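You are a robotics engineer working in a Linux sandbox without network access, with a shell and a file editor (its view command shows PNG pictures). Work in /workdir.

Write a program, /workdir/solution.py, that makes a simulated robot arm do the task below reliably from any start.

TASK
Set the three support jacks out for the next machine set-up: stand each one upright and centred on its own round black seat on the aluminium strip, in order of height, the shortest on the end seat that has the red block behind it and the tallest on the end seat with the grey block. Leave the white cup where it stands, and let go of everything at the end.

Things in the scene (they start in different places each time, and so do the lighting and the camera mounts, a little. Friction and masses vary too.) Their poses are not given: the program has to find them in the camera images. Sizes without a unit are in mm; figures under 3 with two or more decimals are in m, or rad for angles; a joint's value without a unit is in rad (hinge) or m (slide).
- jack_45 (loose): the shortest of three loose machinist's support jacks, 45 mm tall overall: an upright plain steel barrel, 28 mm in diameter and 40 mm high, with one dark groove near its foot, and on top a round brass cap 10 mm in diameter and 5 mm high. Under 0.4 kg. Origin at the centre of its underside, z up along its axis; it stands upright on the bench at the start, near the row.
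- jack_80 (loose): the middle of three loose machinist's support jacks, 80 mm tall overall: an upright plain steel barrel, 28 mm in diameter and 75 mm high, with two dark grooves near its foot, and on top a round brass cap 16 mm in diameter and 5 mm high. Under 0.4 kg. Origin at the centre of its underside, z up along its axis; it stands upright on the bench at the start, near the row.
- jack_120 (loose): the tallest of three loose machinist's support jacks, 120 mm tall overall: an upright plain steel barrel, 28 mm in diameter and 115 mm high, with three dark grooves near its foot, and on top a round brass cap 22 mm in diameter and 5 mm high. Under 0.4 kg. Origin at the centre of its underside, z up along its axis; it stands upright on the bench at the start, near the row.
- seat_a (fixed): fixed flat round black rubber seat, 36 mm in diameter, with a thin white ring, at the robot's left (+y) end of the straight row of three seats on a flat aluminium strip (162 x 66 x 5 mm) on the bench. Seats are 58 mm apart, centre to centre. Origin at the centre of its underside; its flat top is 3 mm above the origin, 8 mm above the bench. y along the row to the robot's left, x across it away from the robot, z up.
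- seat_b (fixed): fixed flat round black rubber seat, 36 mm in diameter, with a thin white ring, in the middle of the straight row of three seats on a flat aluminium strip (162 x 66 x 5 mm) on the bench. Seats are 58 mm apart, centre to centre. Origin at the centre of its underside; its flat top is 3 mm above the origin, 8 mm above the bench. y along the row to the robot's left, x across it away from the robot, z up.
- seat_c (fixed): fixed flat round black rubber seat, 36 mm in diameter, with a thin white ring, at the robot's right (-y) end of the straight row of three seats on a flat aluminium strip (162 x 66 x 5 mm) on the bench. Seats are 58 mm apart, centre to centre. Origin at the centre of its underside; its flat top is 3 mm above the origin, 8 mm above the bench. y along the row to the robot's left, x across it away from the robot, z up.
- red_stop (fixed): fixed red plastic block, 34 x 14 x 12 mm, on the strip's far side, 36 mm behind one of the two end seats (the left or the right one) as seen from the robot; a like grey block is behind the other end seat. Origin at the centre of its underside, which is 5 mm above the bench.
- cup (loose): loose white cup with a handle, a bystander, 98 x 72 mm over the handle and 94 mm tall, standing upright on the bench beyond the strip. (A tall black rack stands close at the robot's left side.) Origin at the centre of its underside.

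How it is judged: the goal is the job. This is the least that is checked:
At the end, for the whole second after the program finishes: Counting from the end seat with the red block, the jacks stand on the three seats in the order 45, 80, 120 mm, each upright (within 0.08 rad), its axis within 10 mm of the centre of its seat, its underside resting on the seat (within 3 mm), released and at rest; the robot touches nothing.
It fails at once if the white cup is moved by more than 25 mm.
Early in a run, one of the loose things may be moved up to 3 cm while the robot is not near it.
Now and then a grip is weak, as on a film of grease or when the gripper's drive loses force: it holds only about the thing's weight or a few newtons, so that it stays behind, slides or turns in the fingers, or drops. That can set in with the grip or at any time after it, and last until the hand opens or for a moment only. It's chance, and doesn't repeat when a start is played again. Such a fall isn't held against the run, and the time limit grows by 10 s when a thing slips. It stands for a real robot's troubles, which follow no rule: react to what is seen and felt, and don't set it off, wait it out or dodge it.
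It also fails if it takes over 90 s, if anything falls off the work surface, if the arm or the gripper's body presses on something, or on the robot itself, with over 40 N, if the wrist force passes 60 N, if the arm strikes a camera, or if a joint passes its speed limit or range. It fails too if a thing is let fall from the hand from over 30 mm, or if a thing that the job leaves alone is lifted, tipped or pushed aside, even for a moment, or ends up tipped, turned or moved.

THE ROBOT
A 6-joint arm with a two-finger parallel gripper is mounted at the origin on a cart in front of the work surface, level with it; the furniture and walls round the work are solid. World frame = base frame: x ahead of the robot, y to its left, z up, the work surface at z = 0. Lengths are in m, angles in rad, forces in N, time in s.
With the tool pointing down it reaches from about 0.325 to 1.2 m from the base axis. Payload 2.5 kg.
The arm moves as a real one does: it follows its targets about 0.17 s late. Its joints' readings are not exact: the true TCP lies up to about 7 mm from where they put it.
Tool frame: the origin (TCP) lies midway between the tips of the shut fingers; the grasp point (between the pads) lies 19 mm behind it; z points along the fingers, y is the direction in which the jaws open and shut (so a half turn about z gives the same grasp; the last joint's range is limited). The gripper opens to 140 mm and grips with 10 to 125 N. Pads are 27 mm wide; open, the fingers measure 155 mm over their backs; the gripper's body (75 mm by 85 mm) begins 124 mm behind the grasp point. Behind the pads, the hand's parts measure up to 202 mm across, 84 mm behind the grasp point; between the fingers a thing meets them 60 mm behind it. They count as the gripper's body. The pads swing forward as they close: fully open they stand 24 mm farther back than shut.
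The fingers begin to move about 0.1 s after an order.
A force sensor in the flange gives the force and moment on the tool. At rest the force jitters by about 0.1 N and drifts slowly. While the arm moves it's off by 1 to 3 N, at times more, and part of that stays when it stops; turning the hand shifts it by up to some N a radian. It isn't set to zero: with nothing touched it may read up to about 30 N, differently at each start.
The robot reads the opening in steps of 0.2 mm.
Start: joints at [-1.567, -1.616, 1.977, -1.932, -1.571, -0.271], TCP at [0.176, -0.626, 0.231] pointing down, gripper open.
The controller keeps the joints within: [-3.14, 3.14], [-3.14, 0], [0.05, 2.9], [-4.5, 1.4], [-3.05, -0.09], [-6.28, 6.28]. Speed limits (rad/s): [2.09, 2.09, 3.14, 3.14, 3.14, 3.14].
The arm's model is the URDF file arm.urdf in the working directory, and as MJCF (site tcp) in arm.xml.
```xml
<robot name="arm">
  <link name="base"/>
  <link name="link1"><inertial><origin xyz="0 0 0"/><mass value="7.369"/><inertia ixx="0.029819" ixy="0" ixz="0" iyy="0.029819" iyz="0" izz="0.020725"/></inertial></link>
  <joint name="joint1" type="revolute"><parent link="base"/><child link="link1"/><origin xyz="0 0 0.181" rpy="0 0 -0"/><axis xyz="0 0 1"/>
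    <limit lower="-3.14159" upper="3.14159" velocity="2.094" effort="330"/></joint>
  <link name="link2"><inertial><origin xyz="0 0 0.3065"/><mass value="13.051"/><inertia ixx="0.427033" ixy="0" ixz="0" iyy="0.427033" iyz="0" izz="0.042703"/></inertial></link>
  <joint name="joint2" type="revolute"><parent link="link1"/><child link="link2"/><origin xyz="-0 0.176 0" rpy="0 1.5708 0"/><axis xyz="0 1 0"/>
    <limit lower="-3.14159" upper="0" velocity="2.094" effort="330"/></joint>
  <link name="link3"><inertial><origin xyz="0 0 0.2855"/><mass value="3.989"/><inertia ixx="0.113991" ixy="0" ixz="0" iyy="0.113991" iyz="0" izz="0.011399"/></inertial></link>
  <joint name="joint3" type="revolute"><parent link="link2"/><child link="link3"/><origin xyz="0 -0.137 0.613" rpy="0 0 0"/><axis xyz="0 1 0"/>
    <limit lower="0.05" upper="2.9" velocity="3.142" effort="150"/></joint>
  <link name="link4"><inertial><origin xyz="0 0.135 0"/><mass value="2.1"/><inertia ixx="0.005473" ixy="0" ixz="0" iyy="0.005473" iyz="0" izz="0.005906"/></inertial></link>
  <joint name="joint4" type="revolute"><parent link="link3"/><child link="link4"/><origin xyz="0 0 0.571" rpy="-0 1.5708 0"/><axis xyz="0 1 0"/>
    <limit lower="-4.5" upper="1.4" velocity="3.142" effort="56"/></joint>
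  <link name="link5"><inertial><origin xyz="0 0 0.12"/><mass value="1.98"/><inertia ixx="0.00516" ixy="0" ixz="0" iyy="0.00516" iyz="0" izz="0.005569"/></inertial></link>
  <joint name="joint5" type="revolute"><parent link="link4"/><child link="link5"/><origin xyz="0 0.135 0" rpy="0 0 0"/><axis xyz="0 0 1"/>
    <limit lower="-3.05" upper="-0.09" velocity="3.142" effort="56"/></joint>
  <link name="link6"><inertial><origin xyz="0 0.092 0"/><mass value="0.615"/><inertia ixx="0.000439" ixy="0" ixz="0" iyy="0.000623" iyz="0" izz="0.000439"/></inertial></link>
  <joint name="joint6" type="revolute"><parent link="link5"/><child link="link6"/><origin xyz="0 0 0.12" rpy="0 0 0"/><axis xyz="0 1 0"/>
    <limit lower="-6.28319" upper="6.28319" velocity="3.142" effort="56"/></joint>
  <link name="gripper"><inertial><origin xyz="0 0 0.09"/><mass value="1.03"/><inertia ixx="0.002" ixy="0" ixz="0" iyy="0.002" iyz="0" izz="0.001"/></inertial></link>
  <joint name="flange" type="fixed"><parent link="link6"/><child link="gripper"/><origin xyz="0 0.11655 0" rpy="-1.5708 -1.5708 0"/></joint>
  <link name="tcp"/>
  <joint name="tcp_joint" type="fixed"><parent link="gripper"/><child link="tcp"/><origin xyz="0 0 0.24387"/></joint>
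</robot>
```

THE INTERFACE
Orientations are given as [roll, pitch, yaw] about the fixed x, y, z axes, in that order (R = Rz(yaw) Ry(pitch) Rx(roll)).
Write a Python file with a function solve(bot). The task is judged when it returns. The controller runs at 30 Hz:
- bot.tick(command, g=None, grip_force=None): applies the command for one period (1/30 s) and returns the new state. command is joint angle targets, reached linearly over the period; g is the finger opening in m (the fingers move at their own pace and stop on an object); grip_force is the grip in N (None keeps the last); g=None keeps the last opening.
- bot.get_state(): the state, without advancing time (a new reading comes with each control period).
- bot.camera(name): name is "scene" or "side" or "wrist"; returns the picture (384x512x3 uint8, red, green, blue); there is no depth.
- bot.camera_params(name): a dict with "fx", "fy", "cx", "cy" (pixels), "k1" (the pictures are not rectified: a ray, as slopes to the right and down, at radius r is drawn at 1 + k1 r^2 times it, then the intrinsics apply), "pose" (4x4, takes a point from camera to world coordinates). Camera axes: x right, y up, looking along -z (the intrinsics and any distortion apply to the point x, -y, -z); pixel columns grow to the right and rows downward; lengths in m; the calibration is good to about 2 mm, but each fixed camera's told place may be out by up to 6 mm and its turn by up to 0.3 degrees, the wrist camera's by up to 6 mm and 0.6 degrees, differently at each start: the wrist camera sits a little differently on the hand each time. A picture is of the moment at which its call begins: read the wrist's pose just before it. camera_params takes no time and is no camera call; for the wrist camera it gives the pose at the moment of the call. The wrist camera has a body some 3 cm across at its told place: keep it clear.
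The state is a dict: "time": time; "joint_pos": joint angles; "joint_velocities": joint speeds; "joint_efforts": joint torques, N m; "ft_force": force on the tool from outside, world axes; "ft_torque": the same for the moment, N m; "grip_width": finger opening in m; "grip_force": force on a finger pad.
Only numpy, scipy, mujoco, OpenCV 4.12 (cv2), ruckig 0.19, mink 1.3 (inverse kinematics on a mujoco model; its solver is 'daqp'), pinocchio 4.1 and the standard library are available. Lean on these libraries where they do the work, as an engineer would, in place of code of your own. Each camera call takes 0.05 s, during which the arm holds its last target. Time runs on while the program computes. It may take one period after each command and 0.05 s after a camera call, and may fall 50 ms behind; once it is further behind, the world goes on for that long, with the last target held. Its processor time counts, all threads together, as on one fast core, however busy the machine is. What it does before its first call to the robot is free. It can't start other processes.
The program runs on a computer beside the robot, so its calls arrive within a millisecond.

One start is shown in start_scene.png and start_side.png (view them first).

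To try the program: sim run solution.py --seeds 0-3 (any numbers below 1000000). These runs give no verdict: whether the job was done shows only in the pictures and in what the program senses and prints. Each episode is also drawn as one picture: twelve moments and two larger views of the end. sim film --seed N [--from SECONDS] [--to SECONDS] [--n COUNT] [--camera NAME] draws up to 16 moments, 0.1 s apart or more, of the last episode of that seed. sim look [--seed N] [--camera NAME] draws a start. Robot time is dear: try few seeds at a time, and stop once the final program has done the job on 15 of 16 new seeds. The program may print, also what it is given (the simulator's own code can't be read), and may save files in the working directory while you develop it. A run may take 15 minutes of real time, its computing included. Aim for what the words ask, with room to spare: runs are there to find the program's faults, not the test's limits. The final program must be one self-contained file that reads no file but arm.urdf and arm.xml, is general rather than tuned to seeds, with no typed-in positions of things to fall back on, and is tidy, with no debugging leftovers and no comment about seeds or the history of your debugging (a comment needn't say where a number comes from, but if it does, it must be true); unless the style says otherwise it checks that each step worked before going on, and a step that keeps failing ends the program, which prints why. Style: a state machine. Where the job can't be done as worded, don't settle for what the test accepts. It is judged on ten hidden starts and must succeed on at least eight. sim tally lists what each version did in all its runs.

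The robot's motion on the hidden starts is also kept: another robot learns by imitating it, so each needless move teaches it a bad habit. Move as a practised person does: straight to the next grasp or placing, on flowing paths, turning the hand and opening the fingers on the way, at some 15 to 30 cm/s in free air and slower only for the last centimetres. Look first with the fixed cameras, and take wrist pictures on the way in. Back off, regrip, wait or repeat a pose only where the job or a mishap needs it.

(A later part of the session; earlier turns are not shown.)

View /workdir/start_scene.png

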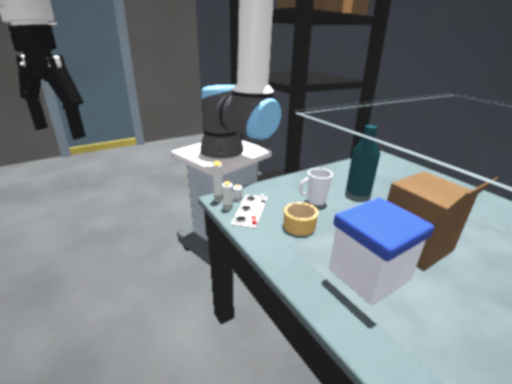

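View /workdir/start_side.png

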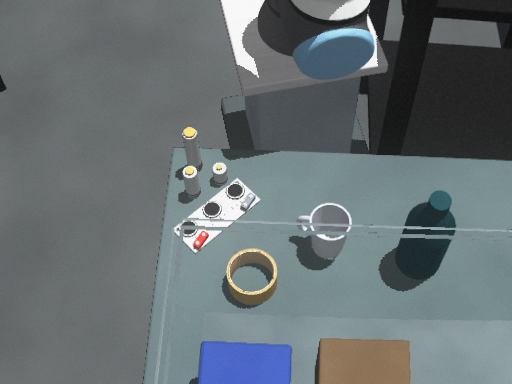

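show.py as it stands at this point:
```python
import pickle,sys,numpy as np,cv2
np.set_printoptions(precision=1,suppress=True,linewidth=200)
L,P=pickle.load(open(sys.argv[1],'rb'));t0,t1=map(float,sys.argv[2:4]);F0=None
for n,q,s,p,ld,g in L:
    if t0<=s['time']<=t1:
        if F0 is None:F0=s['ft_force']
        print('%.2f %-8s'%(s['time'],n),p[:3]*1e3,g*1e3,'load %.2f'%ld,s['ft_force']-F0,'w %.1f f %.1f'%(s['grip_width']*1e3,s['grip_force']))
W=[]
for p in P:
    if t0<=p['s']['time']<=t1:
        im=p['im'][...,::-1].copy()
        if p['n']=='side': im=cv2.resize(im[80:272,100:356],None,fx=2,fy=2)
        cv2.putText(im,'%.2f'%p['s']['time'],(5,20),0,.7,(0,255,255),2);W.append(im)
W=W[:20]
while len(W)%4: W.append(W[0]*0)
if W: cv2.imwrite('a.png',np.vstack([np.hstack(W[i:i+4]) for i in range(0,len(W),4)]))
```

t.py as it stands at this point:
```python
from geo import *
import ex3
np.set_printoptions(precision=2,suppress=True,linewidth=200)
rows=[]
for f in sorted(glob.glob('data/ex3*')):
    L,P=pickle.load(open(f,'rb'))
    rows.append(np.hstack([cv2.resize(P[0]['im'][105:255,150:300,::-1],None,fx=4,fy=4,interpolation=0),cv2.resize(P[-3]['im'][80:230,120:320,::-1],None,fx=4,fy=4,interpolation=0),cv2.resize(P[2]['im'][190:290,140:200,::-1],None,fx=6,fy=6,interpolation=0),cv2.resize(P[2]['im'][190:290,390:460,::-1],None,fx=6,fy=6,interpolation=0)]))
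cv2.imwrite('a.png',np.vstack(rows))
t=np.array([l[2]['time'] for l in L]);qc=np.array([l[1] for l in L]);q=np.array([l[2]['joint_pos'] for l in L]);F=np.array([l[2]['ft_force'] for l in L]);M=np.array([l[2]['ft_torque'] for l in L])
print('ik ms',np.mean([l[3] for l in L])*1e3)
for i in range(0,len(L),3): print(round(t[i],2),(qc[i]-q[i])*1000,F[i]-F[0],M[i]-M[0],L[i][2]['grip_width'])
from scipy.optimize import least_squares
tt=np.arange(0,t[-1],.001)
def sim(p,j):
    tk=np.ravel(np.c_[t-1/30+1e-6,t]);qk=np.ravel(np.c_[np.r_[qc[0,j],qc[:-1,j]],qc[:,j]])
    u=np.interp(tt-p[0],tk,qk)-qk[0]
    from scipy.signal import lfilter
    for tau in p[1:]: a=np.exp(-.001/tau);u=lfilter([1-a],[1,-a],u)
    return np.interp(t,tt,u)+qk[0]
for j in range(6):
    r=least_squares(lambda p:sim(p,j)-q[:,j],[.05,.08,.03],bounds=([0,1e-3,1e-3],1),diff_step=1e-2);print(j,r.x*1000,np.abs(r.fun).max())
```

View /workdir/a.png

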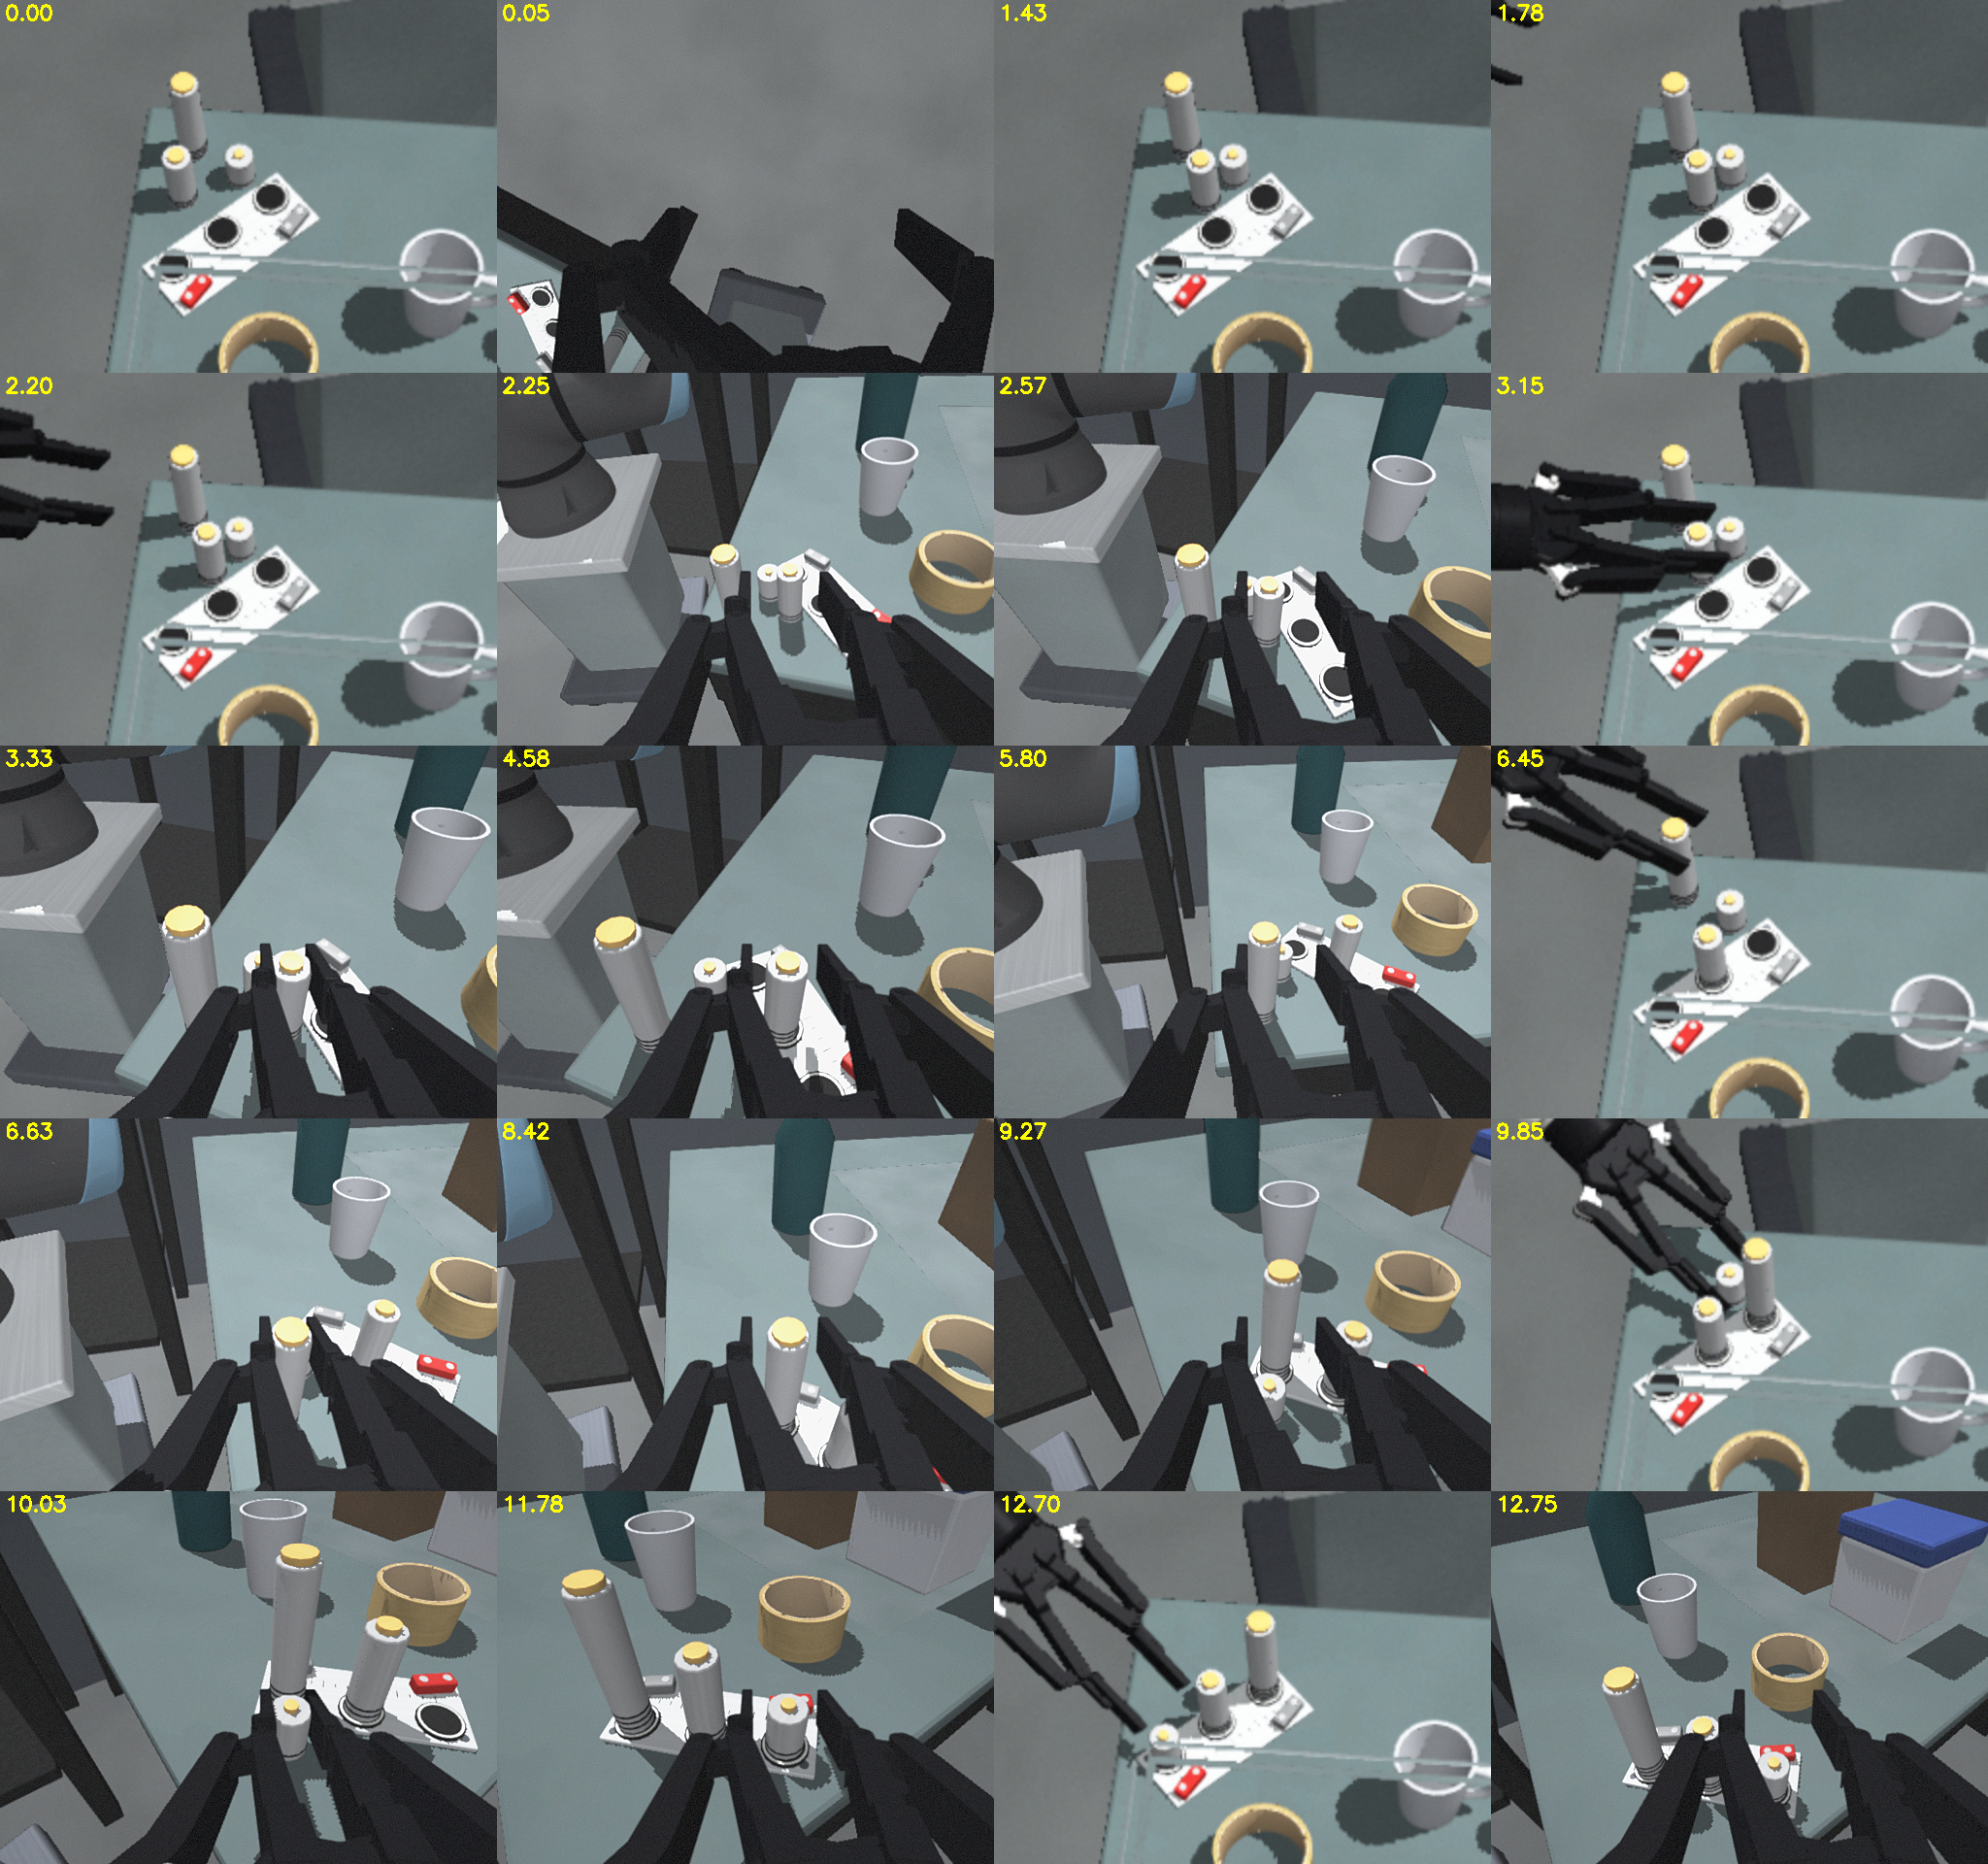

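```bash
cd /workdir; python show.py data/run_1799224824329.pkl 9.9 11.8 | cut -c1-120; cat > t.py <<'E'
import pickle,glob,numpy as np,mujoco
np.set_printoptions(precision=3,suppress=True,linewidth=200)
m=mujoco.MjModel.from_xml_path('arm.xml');d=mujoco.MjData(m)
for f in sorted(glob.glob('data/run*')):
    L,P=pickle.load(open(f,'rb'));V=[];R=[]
    for l in L:
        s=l[2];d.qpos[:]=s['joint_pos'];mujoco.mj_kinematics(m,d);mujoco.mj_comPos(m,d);r=d.site_xmat[0].reshape(3,3).copy();J=np.zeros((2,3,6));mujoco.mj_jacSite(m,d,J[0],J[1],0);V.append(J[0]@s['joint_velocities']);R.append(r)
    V=np.array(V);R=np.array(R);t=np.array([l[2]['time'] for l in L]);M=np.array([r.T@l[2]['ft_torque'] for r,l in zip(R,L)]);st=np.array([l[0] for l in L])
    A=np.zeros_like(V);A[1:]=np.diff(V,axis=0)/np.diff(t)[:,None];A=np.einsum('nij,ni->nj',R,A)
    k=(st=='reach')&(t>4)
    X=np.c_[np.ones(len(t)),A[:,0],np.roll(A[:,0],1),np.roll(A[:,0],-1)]
    for cols in ([0],[0,1],[0,1,2],[0,1,3]):
        c=np.linalg.lstsq(X[k][:,cols],M[k,1],rcond=None)[0];print(c,np.std(X[k][:,cols]@c-M[k,1]))
    idx=np.flatnonzero(st=='carry')
    for seg in np.split(idx,np.flatnonzero(np.diff(idx)>1)+1):
        l=np.array([L[i][4] for i in seg]);print(l[6:].round(2));print((l/(1+A[seg,0]/8.5)-.093*A[seg,0])[6:].round(2));print(np.array([L[i][2]['grip_force'] for i in seg])[6:].round(1))
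E
python t.py
```

```text
9.93 grip     [ 363.6 -244.7   32. ] [ 363.  -247.    32.8] load 0.00 [0. 0. 0.] w 45.7 f 0.0
9.97 grip     [ 363.6 -244.7   32. ] [ 362.9 -247.1   33.1] load -0.03 [-0.1  0.1  0.3] w 38.1 f 0.0
10.00 grip     [ 363.6 -244.7   32. ] [ 363.  -247.2   33.2] load -0.04 [-0.   0.3  0.3] w 29.9 f 0.0
10.03 grip     [ 363.6 -244.7   32. ] [ 362.9 -247.2   33.3] load -0.03 [-1.3  0.6  7.1] w 24.6 f 40.7
10.12 carry    [ 363.5 -244.4   32.3] [ 363.  -247.2   33.4] load -1.71 [0.2 0.1 1.2] w 24.6 f 40.4
10.15 carry    [ 363.5 -244.4   32.5] [ 363.  -247.3   33.4] load -0.36 [ 0.3 -0.   0.6] w 24.6 f 40.4
10.18 carry    [ 363.5 -244.4   33.2] [ 363.  -247.3   33.4] load -0.16 [-0.1 -0.3 -0.4] w 24.6 f 40.3
10.22 carry    [ 363.5 -244.5   34.5] [ 363.  -247.3   33.5] load 0.16 [ 0.1  0.3 -1.2] w 24.6 f 40.3
10.25 carry    [ 363.5 -244.5   36.7] [ 362.9 -247.2   33.6] load 0.34 [ 0.  -0.4 -1.9] w 24.6 f 40.3
10.28 carry    [ 363.5 -244.8   39.6] [ 362.9 -247.2   34. ] load 0.39 [ 0.3  0.5 -2.1] w 24.6 f 40.3
10.32 carry    [ 363.4 -245.7   42. ] [ 362.9 -247.1   34.9] load 0.44 [ 0.6  0.4 -3. ] w 24.6 f 40.3
10.35 carry    [ 363.4 -247.4   43.7] [ 362.9 -247.1   36.6] load 0.44 [-0.1  1.  -1.7] w 24.6 f 40.3
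10.38 carry    [ 363.3 -250.1   44.9] [ 362.9 -247.3   39. ] load 0.28 [-0.1  2.1  0. ] w 24.6 f 40.3
10.42 carry    [ 363.1 -253.7   45.6] [ 362.9 -247.9   41.5] load 0.13 [-0.   1.7  0. ] w 24.6 f 40.3
10.45 carry    [ 363.  -258.    46.1] [ 362.9 -249.1   43.7] load 0.08 [ 0.1  2.2 -0.4] w 24.6 f 40.3
10.48 carry    [ 363.  -262.9   46.5] [ 362.8 -251.2   45.3] load 0.08 [-0.1  1.9 -0.8] w 24.6 f 40.3
10.52 carry    [ 363.2 -268.5   46.7] [ 362.7 -254.3   46.5] load 0.11 [ 0.5  2.3 -0.5] w 24.6 f 40.3
10.55 carry    [ 363.7 -274.5   46.9] [ 362.6 -258.1   47.2] load 0.17 [ 0.3  2.1 -1. ] w 24.6 f 40.3
10.58 carry    [ 364.6 -280.4   47. ] [ 362.5 -262.7   47.7] load 0.20 [ 0.6  1.2 -0.7] w 24.6 f 40.3
10.62 carry    [ 365.9 -286.3   47. ] [ 362.6 -268.1   48. ] load 0.23 [ 0.1  1.5 -1. ] w 24.6 f 40.3
10.65 carry    [ 367.8 -292.    47. ] [ 362.9 -273.9   48.2] load 0.27 [ 0.3  1.2 -1.1] w 24.6 f 40.3
10.68 carry    [ 370.4 -297.4   47. ] [ 363.5 -280.    48.3] load 0.30 [-0.5  0.7 -1.6] w 24.6 f 40.3
10.72 carry    [ 373.5 -302.5   47. ] [ 364.5 -286.2   48.4] load 0.33 [-0.5  1.3 -0.8] w 24.6 f 40.3
10.75 carry    [ 377.2 -307.2   47. ] [ 366.1 -292.2   48.4] load 0.35 [-0.5  0.4 -1.1] w 24.6 f 40.3
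10.78 carry    [ 381.5 -311.5   47. ] [ 368.2 -297.9   48.4] load 0.36 [-1.1 -0.  -0.9] w 24.6 f 40.3
10.82 carry    [ 386.1 -315.3   47. ] [ 371.  -303.3   48.3] load 0.36 [-1.  -1.  -0.7] w 24.6 f 40.3
10.85 carry    [ 391.2 -318.5   47. ] [ 374.4 -308.3   48.3] load 0.36 [-1.1 -0.6 -0.6] w 24.6 f 40.3
10.88 carry    [ 396.5 -321.2   47. ] [ 378.3 -312.9   48.2] load 0.37 [-1.5 -1.1 -0.5] w 24.6 f 40.3
10.92 carry    [ 402.2 -323.2   47. ] [ 382.8 -317.1   48.2] load 0.36 [-0.9 -0.6 -0.1] w 24.6 f 40.3
10.95 carry    [ 408.  -324.5   47. ] [ 387.6 -320.7   48.2] load 0.36 [-0.3 -0.8 -0.5] w 24.6 f 40.3
10.98 carry    [ 414.  -325.3   47. ] [ 392.9 -323.7   48.1] load 0.36 [-0.2 -0.3 -1. ] w 24.6 f 40.3
11.02 carry    [ 420.  -325.6   47. ] [ 398.4 -326.    48.1] load 0.35 [-0.9 -0.6 -0.4] w 24.6 f 40.3
11.05 carry    [ 426.  -325.4   46.9] [ 404.3 -327.8   48.1] load 0.34 [-0.2  0.3  0.2] w 24.6 f 40.3
11.08 carry    [ 431.6 -325.    46.8] [ 410.2 -328.9   48.1] load 0.32 [-0.4 -0.7 -0.2] w 24.6 f 40.3
11.12 carry    [ 436.6 -324.4   46.7] [ 416.3 -329.4   48. ] load 0.31 [-1.2  0.2 -0.5] w 24.6 f 40.3
11.15 carry    [ 440.8 -323.7   46.5] [ 422.4 -329.3   47.9] load 0.29 [ 0.5  0.4 -1.3] w 24.6 f 40.3
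11.18 carry    [ 444.4 -323.2   46.2] [ 428.3 -329.    47.9] load 0.24 [ 0.8 -0.2 -0.6] w 24.6 f 40.3
11.22 carry    [ 447.4 -322.7   45.7] [ 433.7 -328.3   47.7] load 0.22 [0.9 0.9 0. ] w 24.6 f 40.3
11.25 carry    [ 449.5 -322.3   45. ] [ 438.4 -327.5   47.6] load 0.19 [ 0.2  0.6 -0.9] w 24.6 f 40.3
11.28 carry    [ 450.8 -322.1   43.9] [ 442.5 -326.7   47.3] load 0.18 [0.3 1.1 0.4] w 24.6 f 40.3
11.32 carry    [ 451.2 -322.1   42.3] [ 445.8 -326.    47. ] load 0.15 [0.6 0.1 0.1] w 24.6 f 40.3
11.35 carry    [ 451.3 -322.    41.1] [ 448.4 -325.4   46.4] load 0.11 [ 1.   0.4 -0.3] w 24.6 f 40.3
11.38 carry    [ 451.3 -322.    40.5] [ 450.2 -325.    45.6] load 0.08 [ 0.8 -0.3 -0.8] w 24.6 f 40.3
11.42 carry    [ 451.3 -322.    40.3] [ 451.1 -324.8   44.3] load 0.19 [ 1.   0.6 -0.8] w 24.6 f 40.3
11.45 carry    [ 451.3 -322.    40.3] [ 451.4 -324.7   43. ] load 0.31 [-8.8  2.4 34.7] w 24.6 f 42.4
11.48 set_down [ 451.3 -322.    40.3] [ 451.4 -324.7   42.2] load -9.38 [-11.4   5.7  43.4] w 24.6 f 42.8
11.52 set_down [ 451.3 -322.    40.3] [ 451.5 -324.9   42. ] load -11.84 [-9.9  6.  42. ] w 24.6 f 42.6
11.55 set_down [ 451.3 -322.    40.3] [ 451.4 -324.9   42.1] load -11.70 [-8.1  6.5 39.2] w 24.6 f 42.3
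11.58 set_down [ 451.3 -322.    40.3] [ 451.3 -325.    42.1] load -11.05 [-6.1  6.1 35.7] w 24.6 f 42.1
11.62 release  [ 451.3 -322.    40.3] [ 451.3 -325.    42.1] load -10.47 [-5.2  6.4 34. ] w 24.6 f 41.9
11.65 release  [ 451.3 -322.    40.3] [ 451.2 -325.    42.2] load -10.03 [-4.7  5.7 33.2] w 24.6 f 41.8
11.68 release  [ 451.3 -322.    40.3] [ 451.2 -325.    42.2] load -9.73 [-4.   5.5 31.7] w 24.6 f 41.8
11.72 release  [ 451.3 -322.    40.3] [ 451.2 -325.    42.2] load -9.53 [-0.3 -0.2 -0.3] w 30.5 f 0.0
11.75 release  [ 451.3 -322.    40.3] [ 451.1 -324.9   42. ] load 0.18 [0.4 0.2 0.5] w 38.6 f 0.0
11.78 release  [ 451.3 -322.    40.3] [ 450.9 -324.9   41.7] load 0.02 [0.6 0.2 0.7] w 46.2 f 0.0
[-2.063] 0.05517802544245323
[-2.06  -0.241] 0.018184474576915195
[-2.06  -0.294  0.061] 0.017102496688641743
[-2.06  -0.136 -0.118] 0.01344516854172859
[1.02 1.03 0.9  0.72 0.62 0.61 0.64 0.68 0.72 0.75 0.77 0.79 0.81 0.81 0.81 0.83 0.83 0.82 0.81 0.79 0.76 0.69 0.68 0.83 0.94]
[0.89 0.93 0.91 0.81 0.72 0.7  0.71 0.73 0.76 0.77 0.78 0.79 0.8  0.81 0.81 0.82 0.82 0.82 0.81 0.81 0.8  0.75 0.7  0.77 0.77]
[40.1 40.1 40.1 40.1 40.1 40.1 40.1 40.1 40.1 40.1 40.1 40.1 40.1 40.1 40.1 40.1 40.1 40.1 40.1 40.1 40.1 40.1 40.1 40.1 41.1]
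[ 0.58  0.6   0.5   0.36  0.3   0.32  0.36  0.37  0.4   0.42  0.43  0.44  0.41  0.39  0.38  0.37  0.35  0.33  0.3   0.26  0.24  0.37  0.49 -1.71]
[ 0.48  0.52  0.49  0.4   0.35  0.35  0.38  0.38  0.4   0.41  0.42  0.43  0.41  0.4   0.4   0.39  0.38  0.37  0.35  0.33  0.28  0.35  0.39 -1.67]
[40.8 40.8 40.8 40.8 40.8 40.8 40.8 40.8 40.8 40.8 40.8 40.8 40.8 40.8 40.8 40.8 40.8 40.8 40.8 40.8 40.8 40.8 41.3 42.2]
[0.42 0.46 0.36 0.25 0.24 0.26 0.28 0.29 0.32 0.32 0.3  0.27 0.26 0.27 0.26 0.26 0.26 0.26 0.27 0.26 0.22 0.2  0.17 0.16 0.14 0.11 0.07 0.05 0.21 0.32]
[0.33 0.38 0.35 0.27 0.25 0.25 0.26 0.28 0.29 0.29 0.29 0.27 0.26 0.27 0.26 0.26 0.26 0.26 0.27 0.27 0.25 0.24 0.21 0.2  0.2  0.17 0.14 0.1  0.2  0.28]
[40.4 40.4 40.4 40.4 40.4 40.4 40.4 40.4 40.4 40.4 40.4 40.4 40.4 40.4 40.4 40.4 40.4 40.4 40.4 40.4 40.4 40.4 40.4 40.4 40.4 40.4 40.4 40.4 40.4 40.4]
[-1.898] 0.06050978020012593
[-1.897 -0.237] 0.025880779592989196
[-1.897 -0.323  0.108] 0.021780770378323416
[-1.897 -0.114 -0.147] 0.016998204029898194
[0.65 0.67 0.56 0.41 0.31 0.3  0.33 0.36 0.42 0.45 0.46 0.47 0.46 0.44 0.42 0.37 0.32 0.4  0.55 0.6 ]
[0.55 0.59 0.55 0.47 0.38 0.37 0.38 0.4  0.43 0.45 0.47 0.47 0.46 0.46 0.45 0.43 0.38 0.39 0.49 0.52]
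[40.3 40.3 40.3 40.3 40.3 35.5 33.4 32.9 32.8 32.8 32.8 32.8 32.8 32.8 32.8 32.8 32.8 32.8 32.8 32.7]
[1.09 1.12 0.99 0.85 0.84 0.86 0.88 0.92 0.94 0.94 0.91 0.88 0.89 0.89 0.89 0.89 0.88 0.8  0.75 0.75 0.76 0.77 0.78 0.79 0.8  0.81 0.82 0.83 0.85 0.85 0.84 0.82 0.78 0.78 0.88 0.99]
[0.95 1.01 0.98 0.88 0.85 0.87 0.87 0.89 0.91 0.91 0.91 0.88 0.89 0.89 0.88 0.89 0.89 0.85 0.82 0.81 0.81 0.82 0.83 0.84 0.84 0.84 0.84 0.85 0.86 0.87 0.87 0.86 0.84 0.81 0.84 0.92]
[41.5 41.5 41.5 41.5 41.5 41.5 41.5 41.5 41.5 41.5 41.5 41.5 41.5 41.5 41.5 41.5 41.5 41.5 41.5 41.5 41.5 41.5 41.5 41.5 41.5 41.5 41.5 41.5 41.5 41.5 41.5 41.5 41.5 41.5 41.5 41.5]
[0.44 0.44 0.28 0.13 0.08 0.08 0.11 0.17 0.2  0.23 0.27 0.3  0.33 0.35 0.36 0.36 0.36 0.37 0.36 0.36 0.36 0.35 0.34 0.32 0.31 0.29 0.24 0.22 0.19 0.18 0.15 0.11 0.08 0.19 0.31]
[0.36 0.4  0.32 0.2  0.15 0.15 0.16 0.21 0.22 0.25 0.27 0.28 0.3  0.31 0.32 0.32 0.32 0.32 0.32 0.32 0.32 0.31 0.31 0.3  0.3  0.3  0.26 0.24 0.23 0.22 0.21 0.18 0.14 0.19 0.22]
[40.3 40.3 40.3 40.3 40.3 40.3 40.3 40.3 40.3 40.3 40.3 40.3 40.3 40.3 40.3 40.3 40.3 40.3 40.3 40.3 40.3 40.3 40.3 40.3 40.3 40.3 40.3 40.3 40.3 40.3 40.3 40.3 40.3 40.3 42.4]
```

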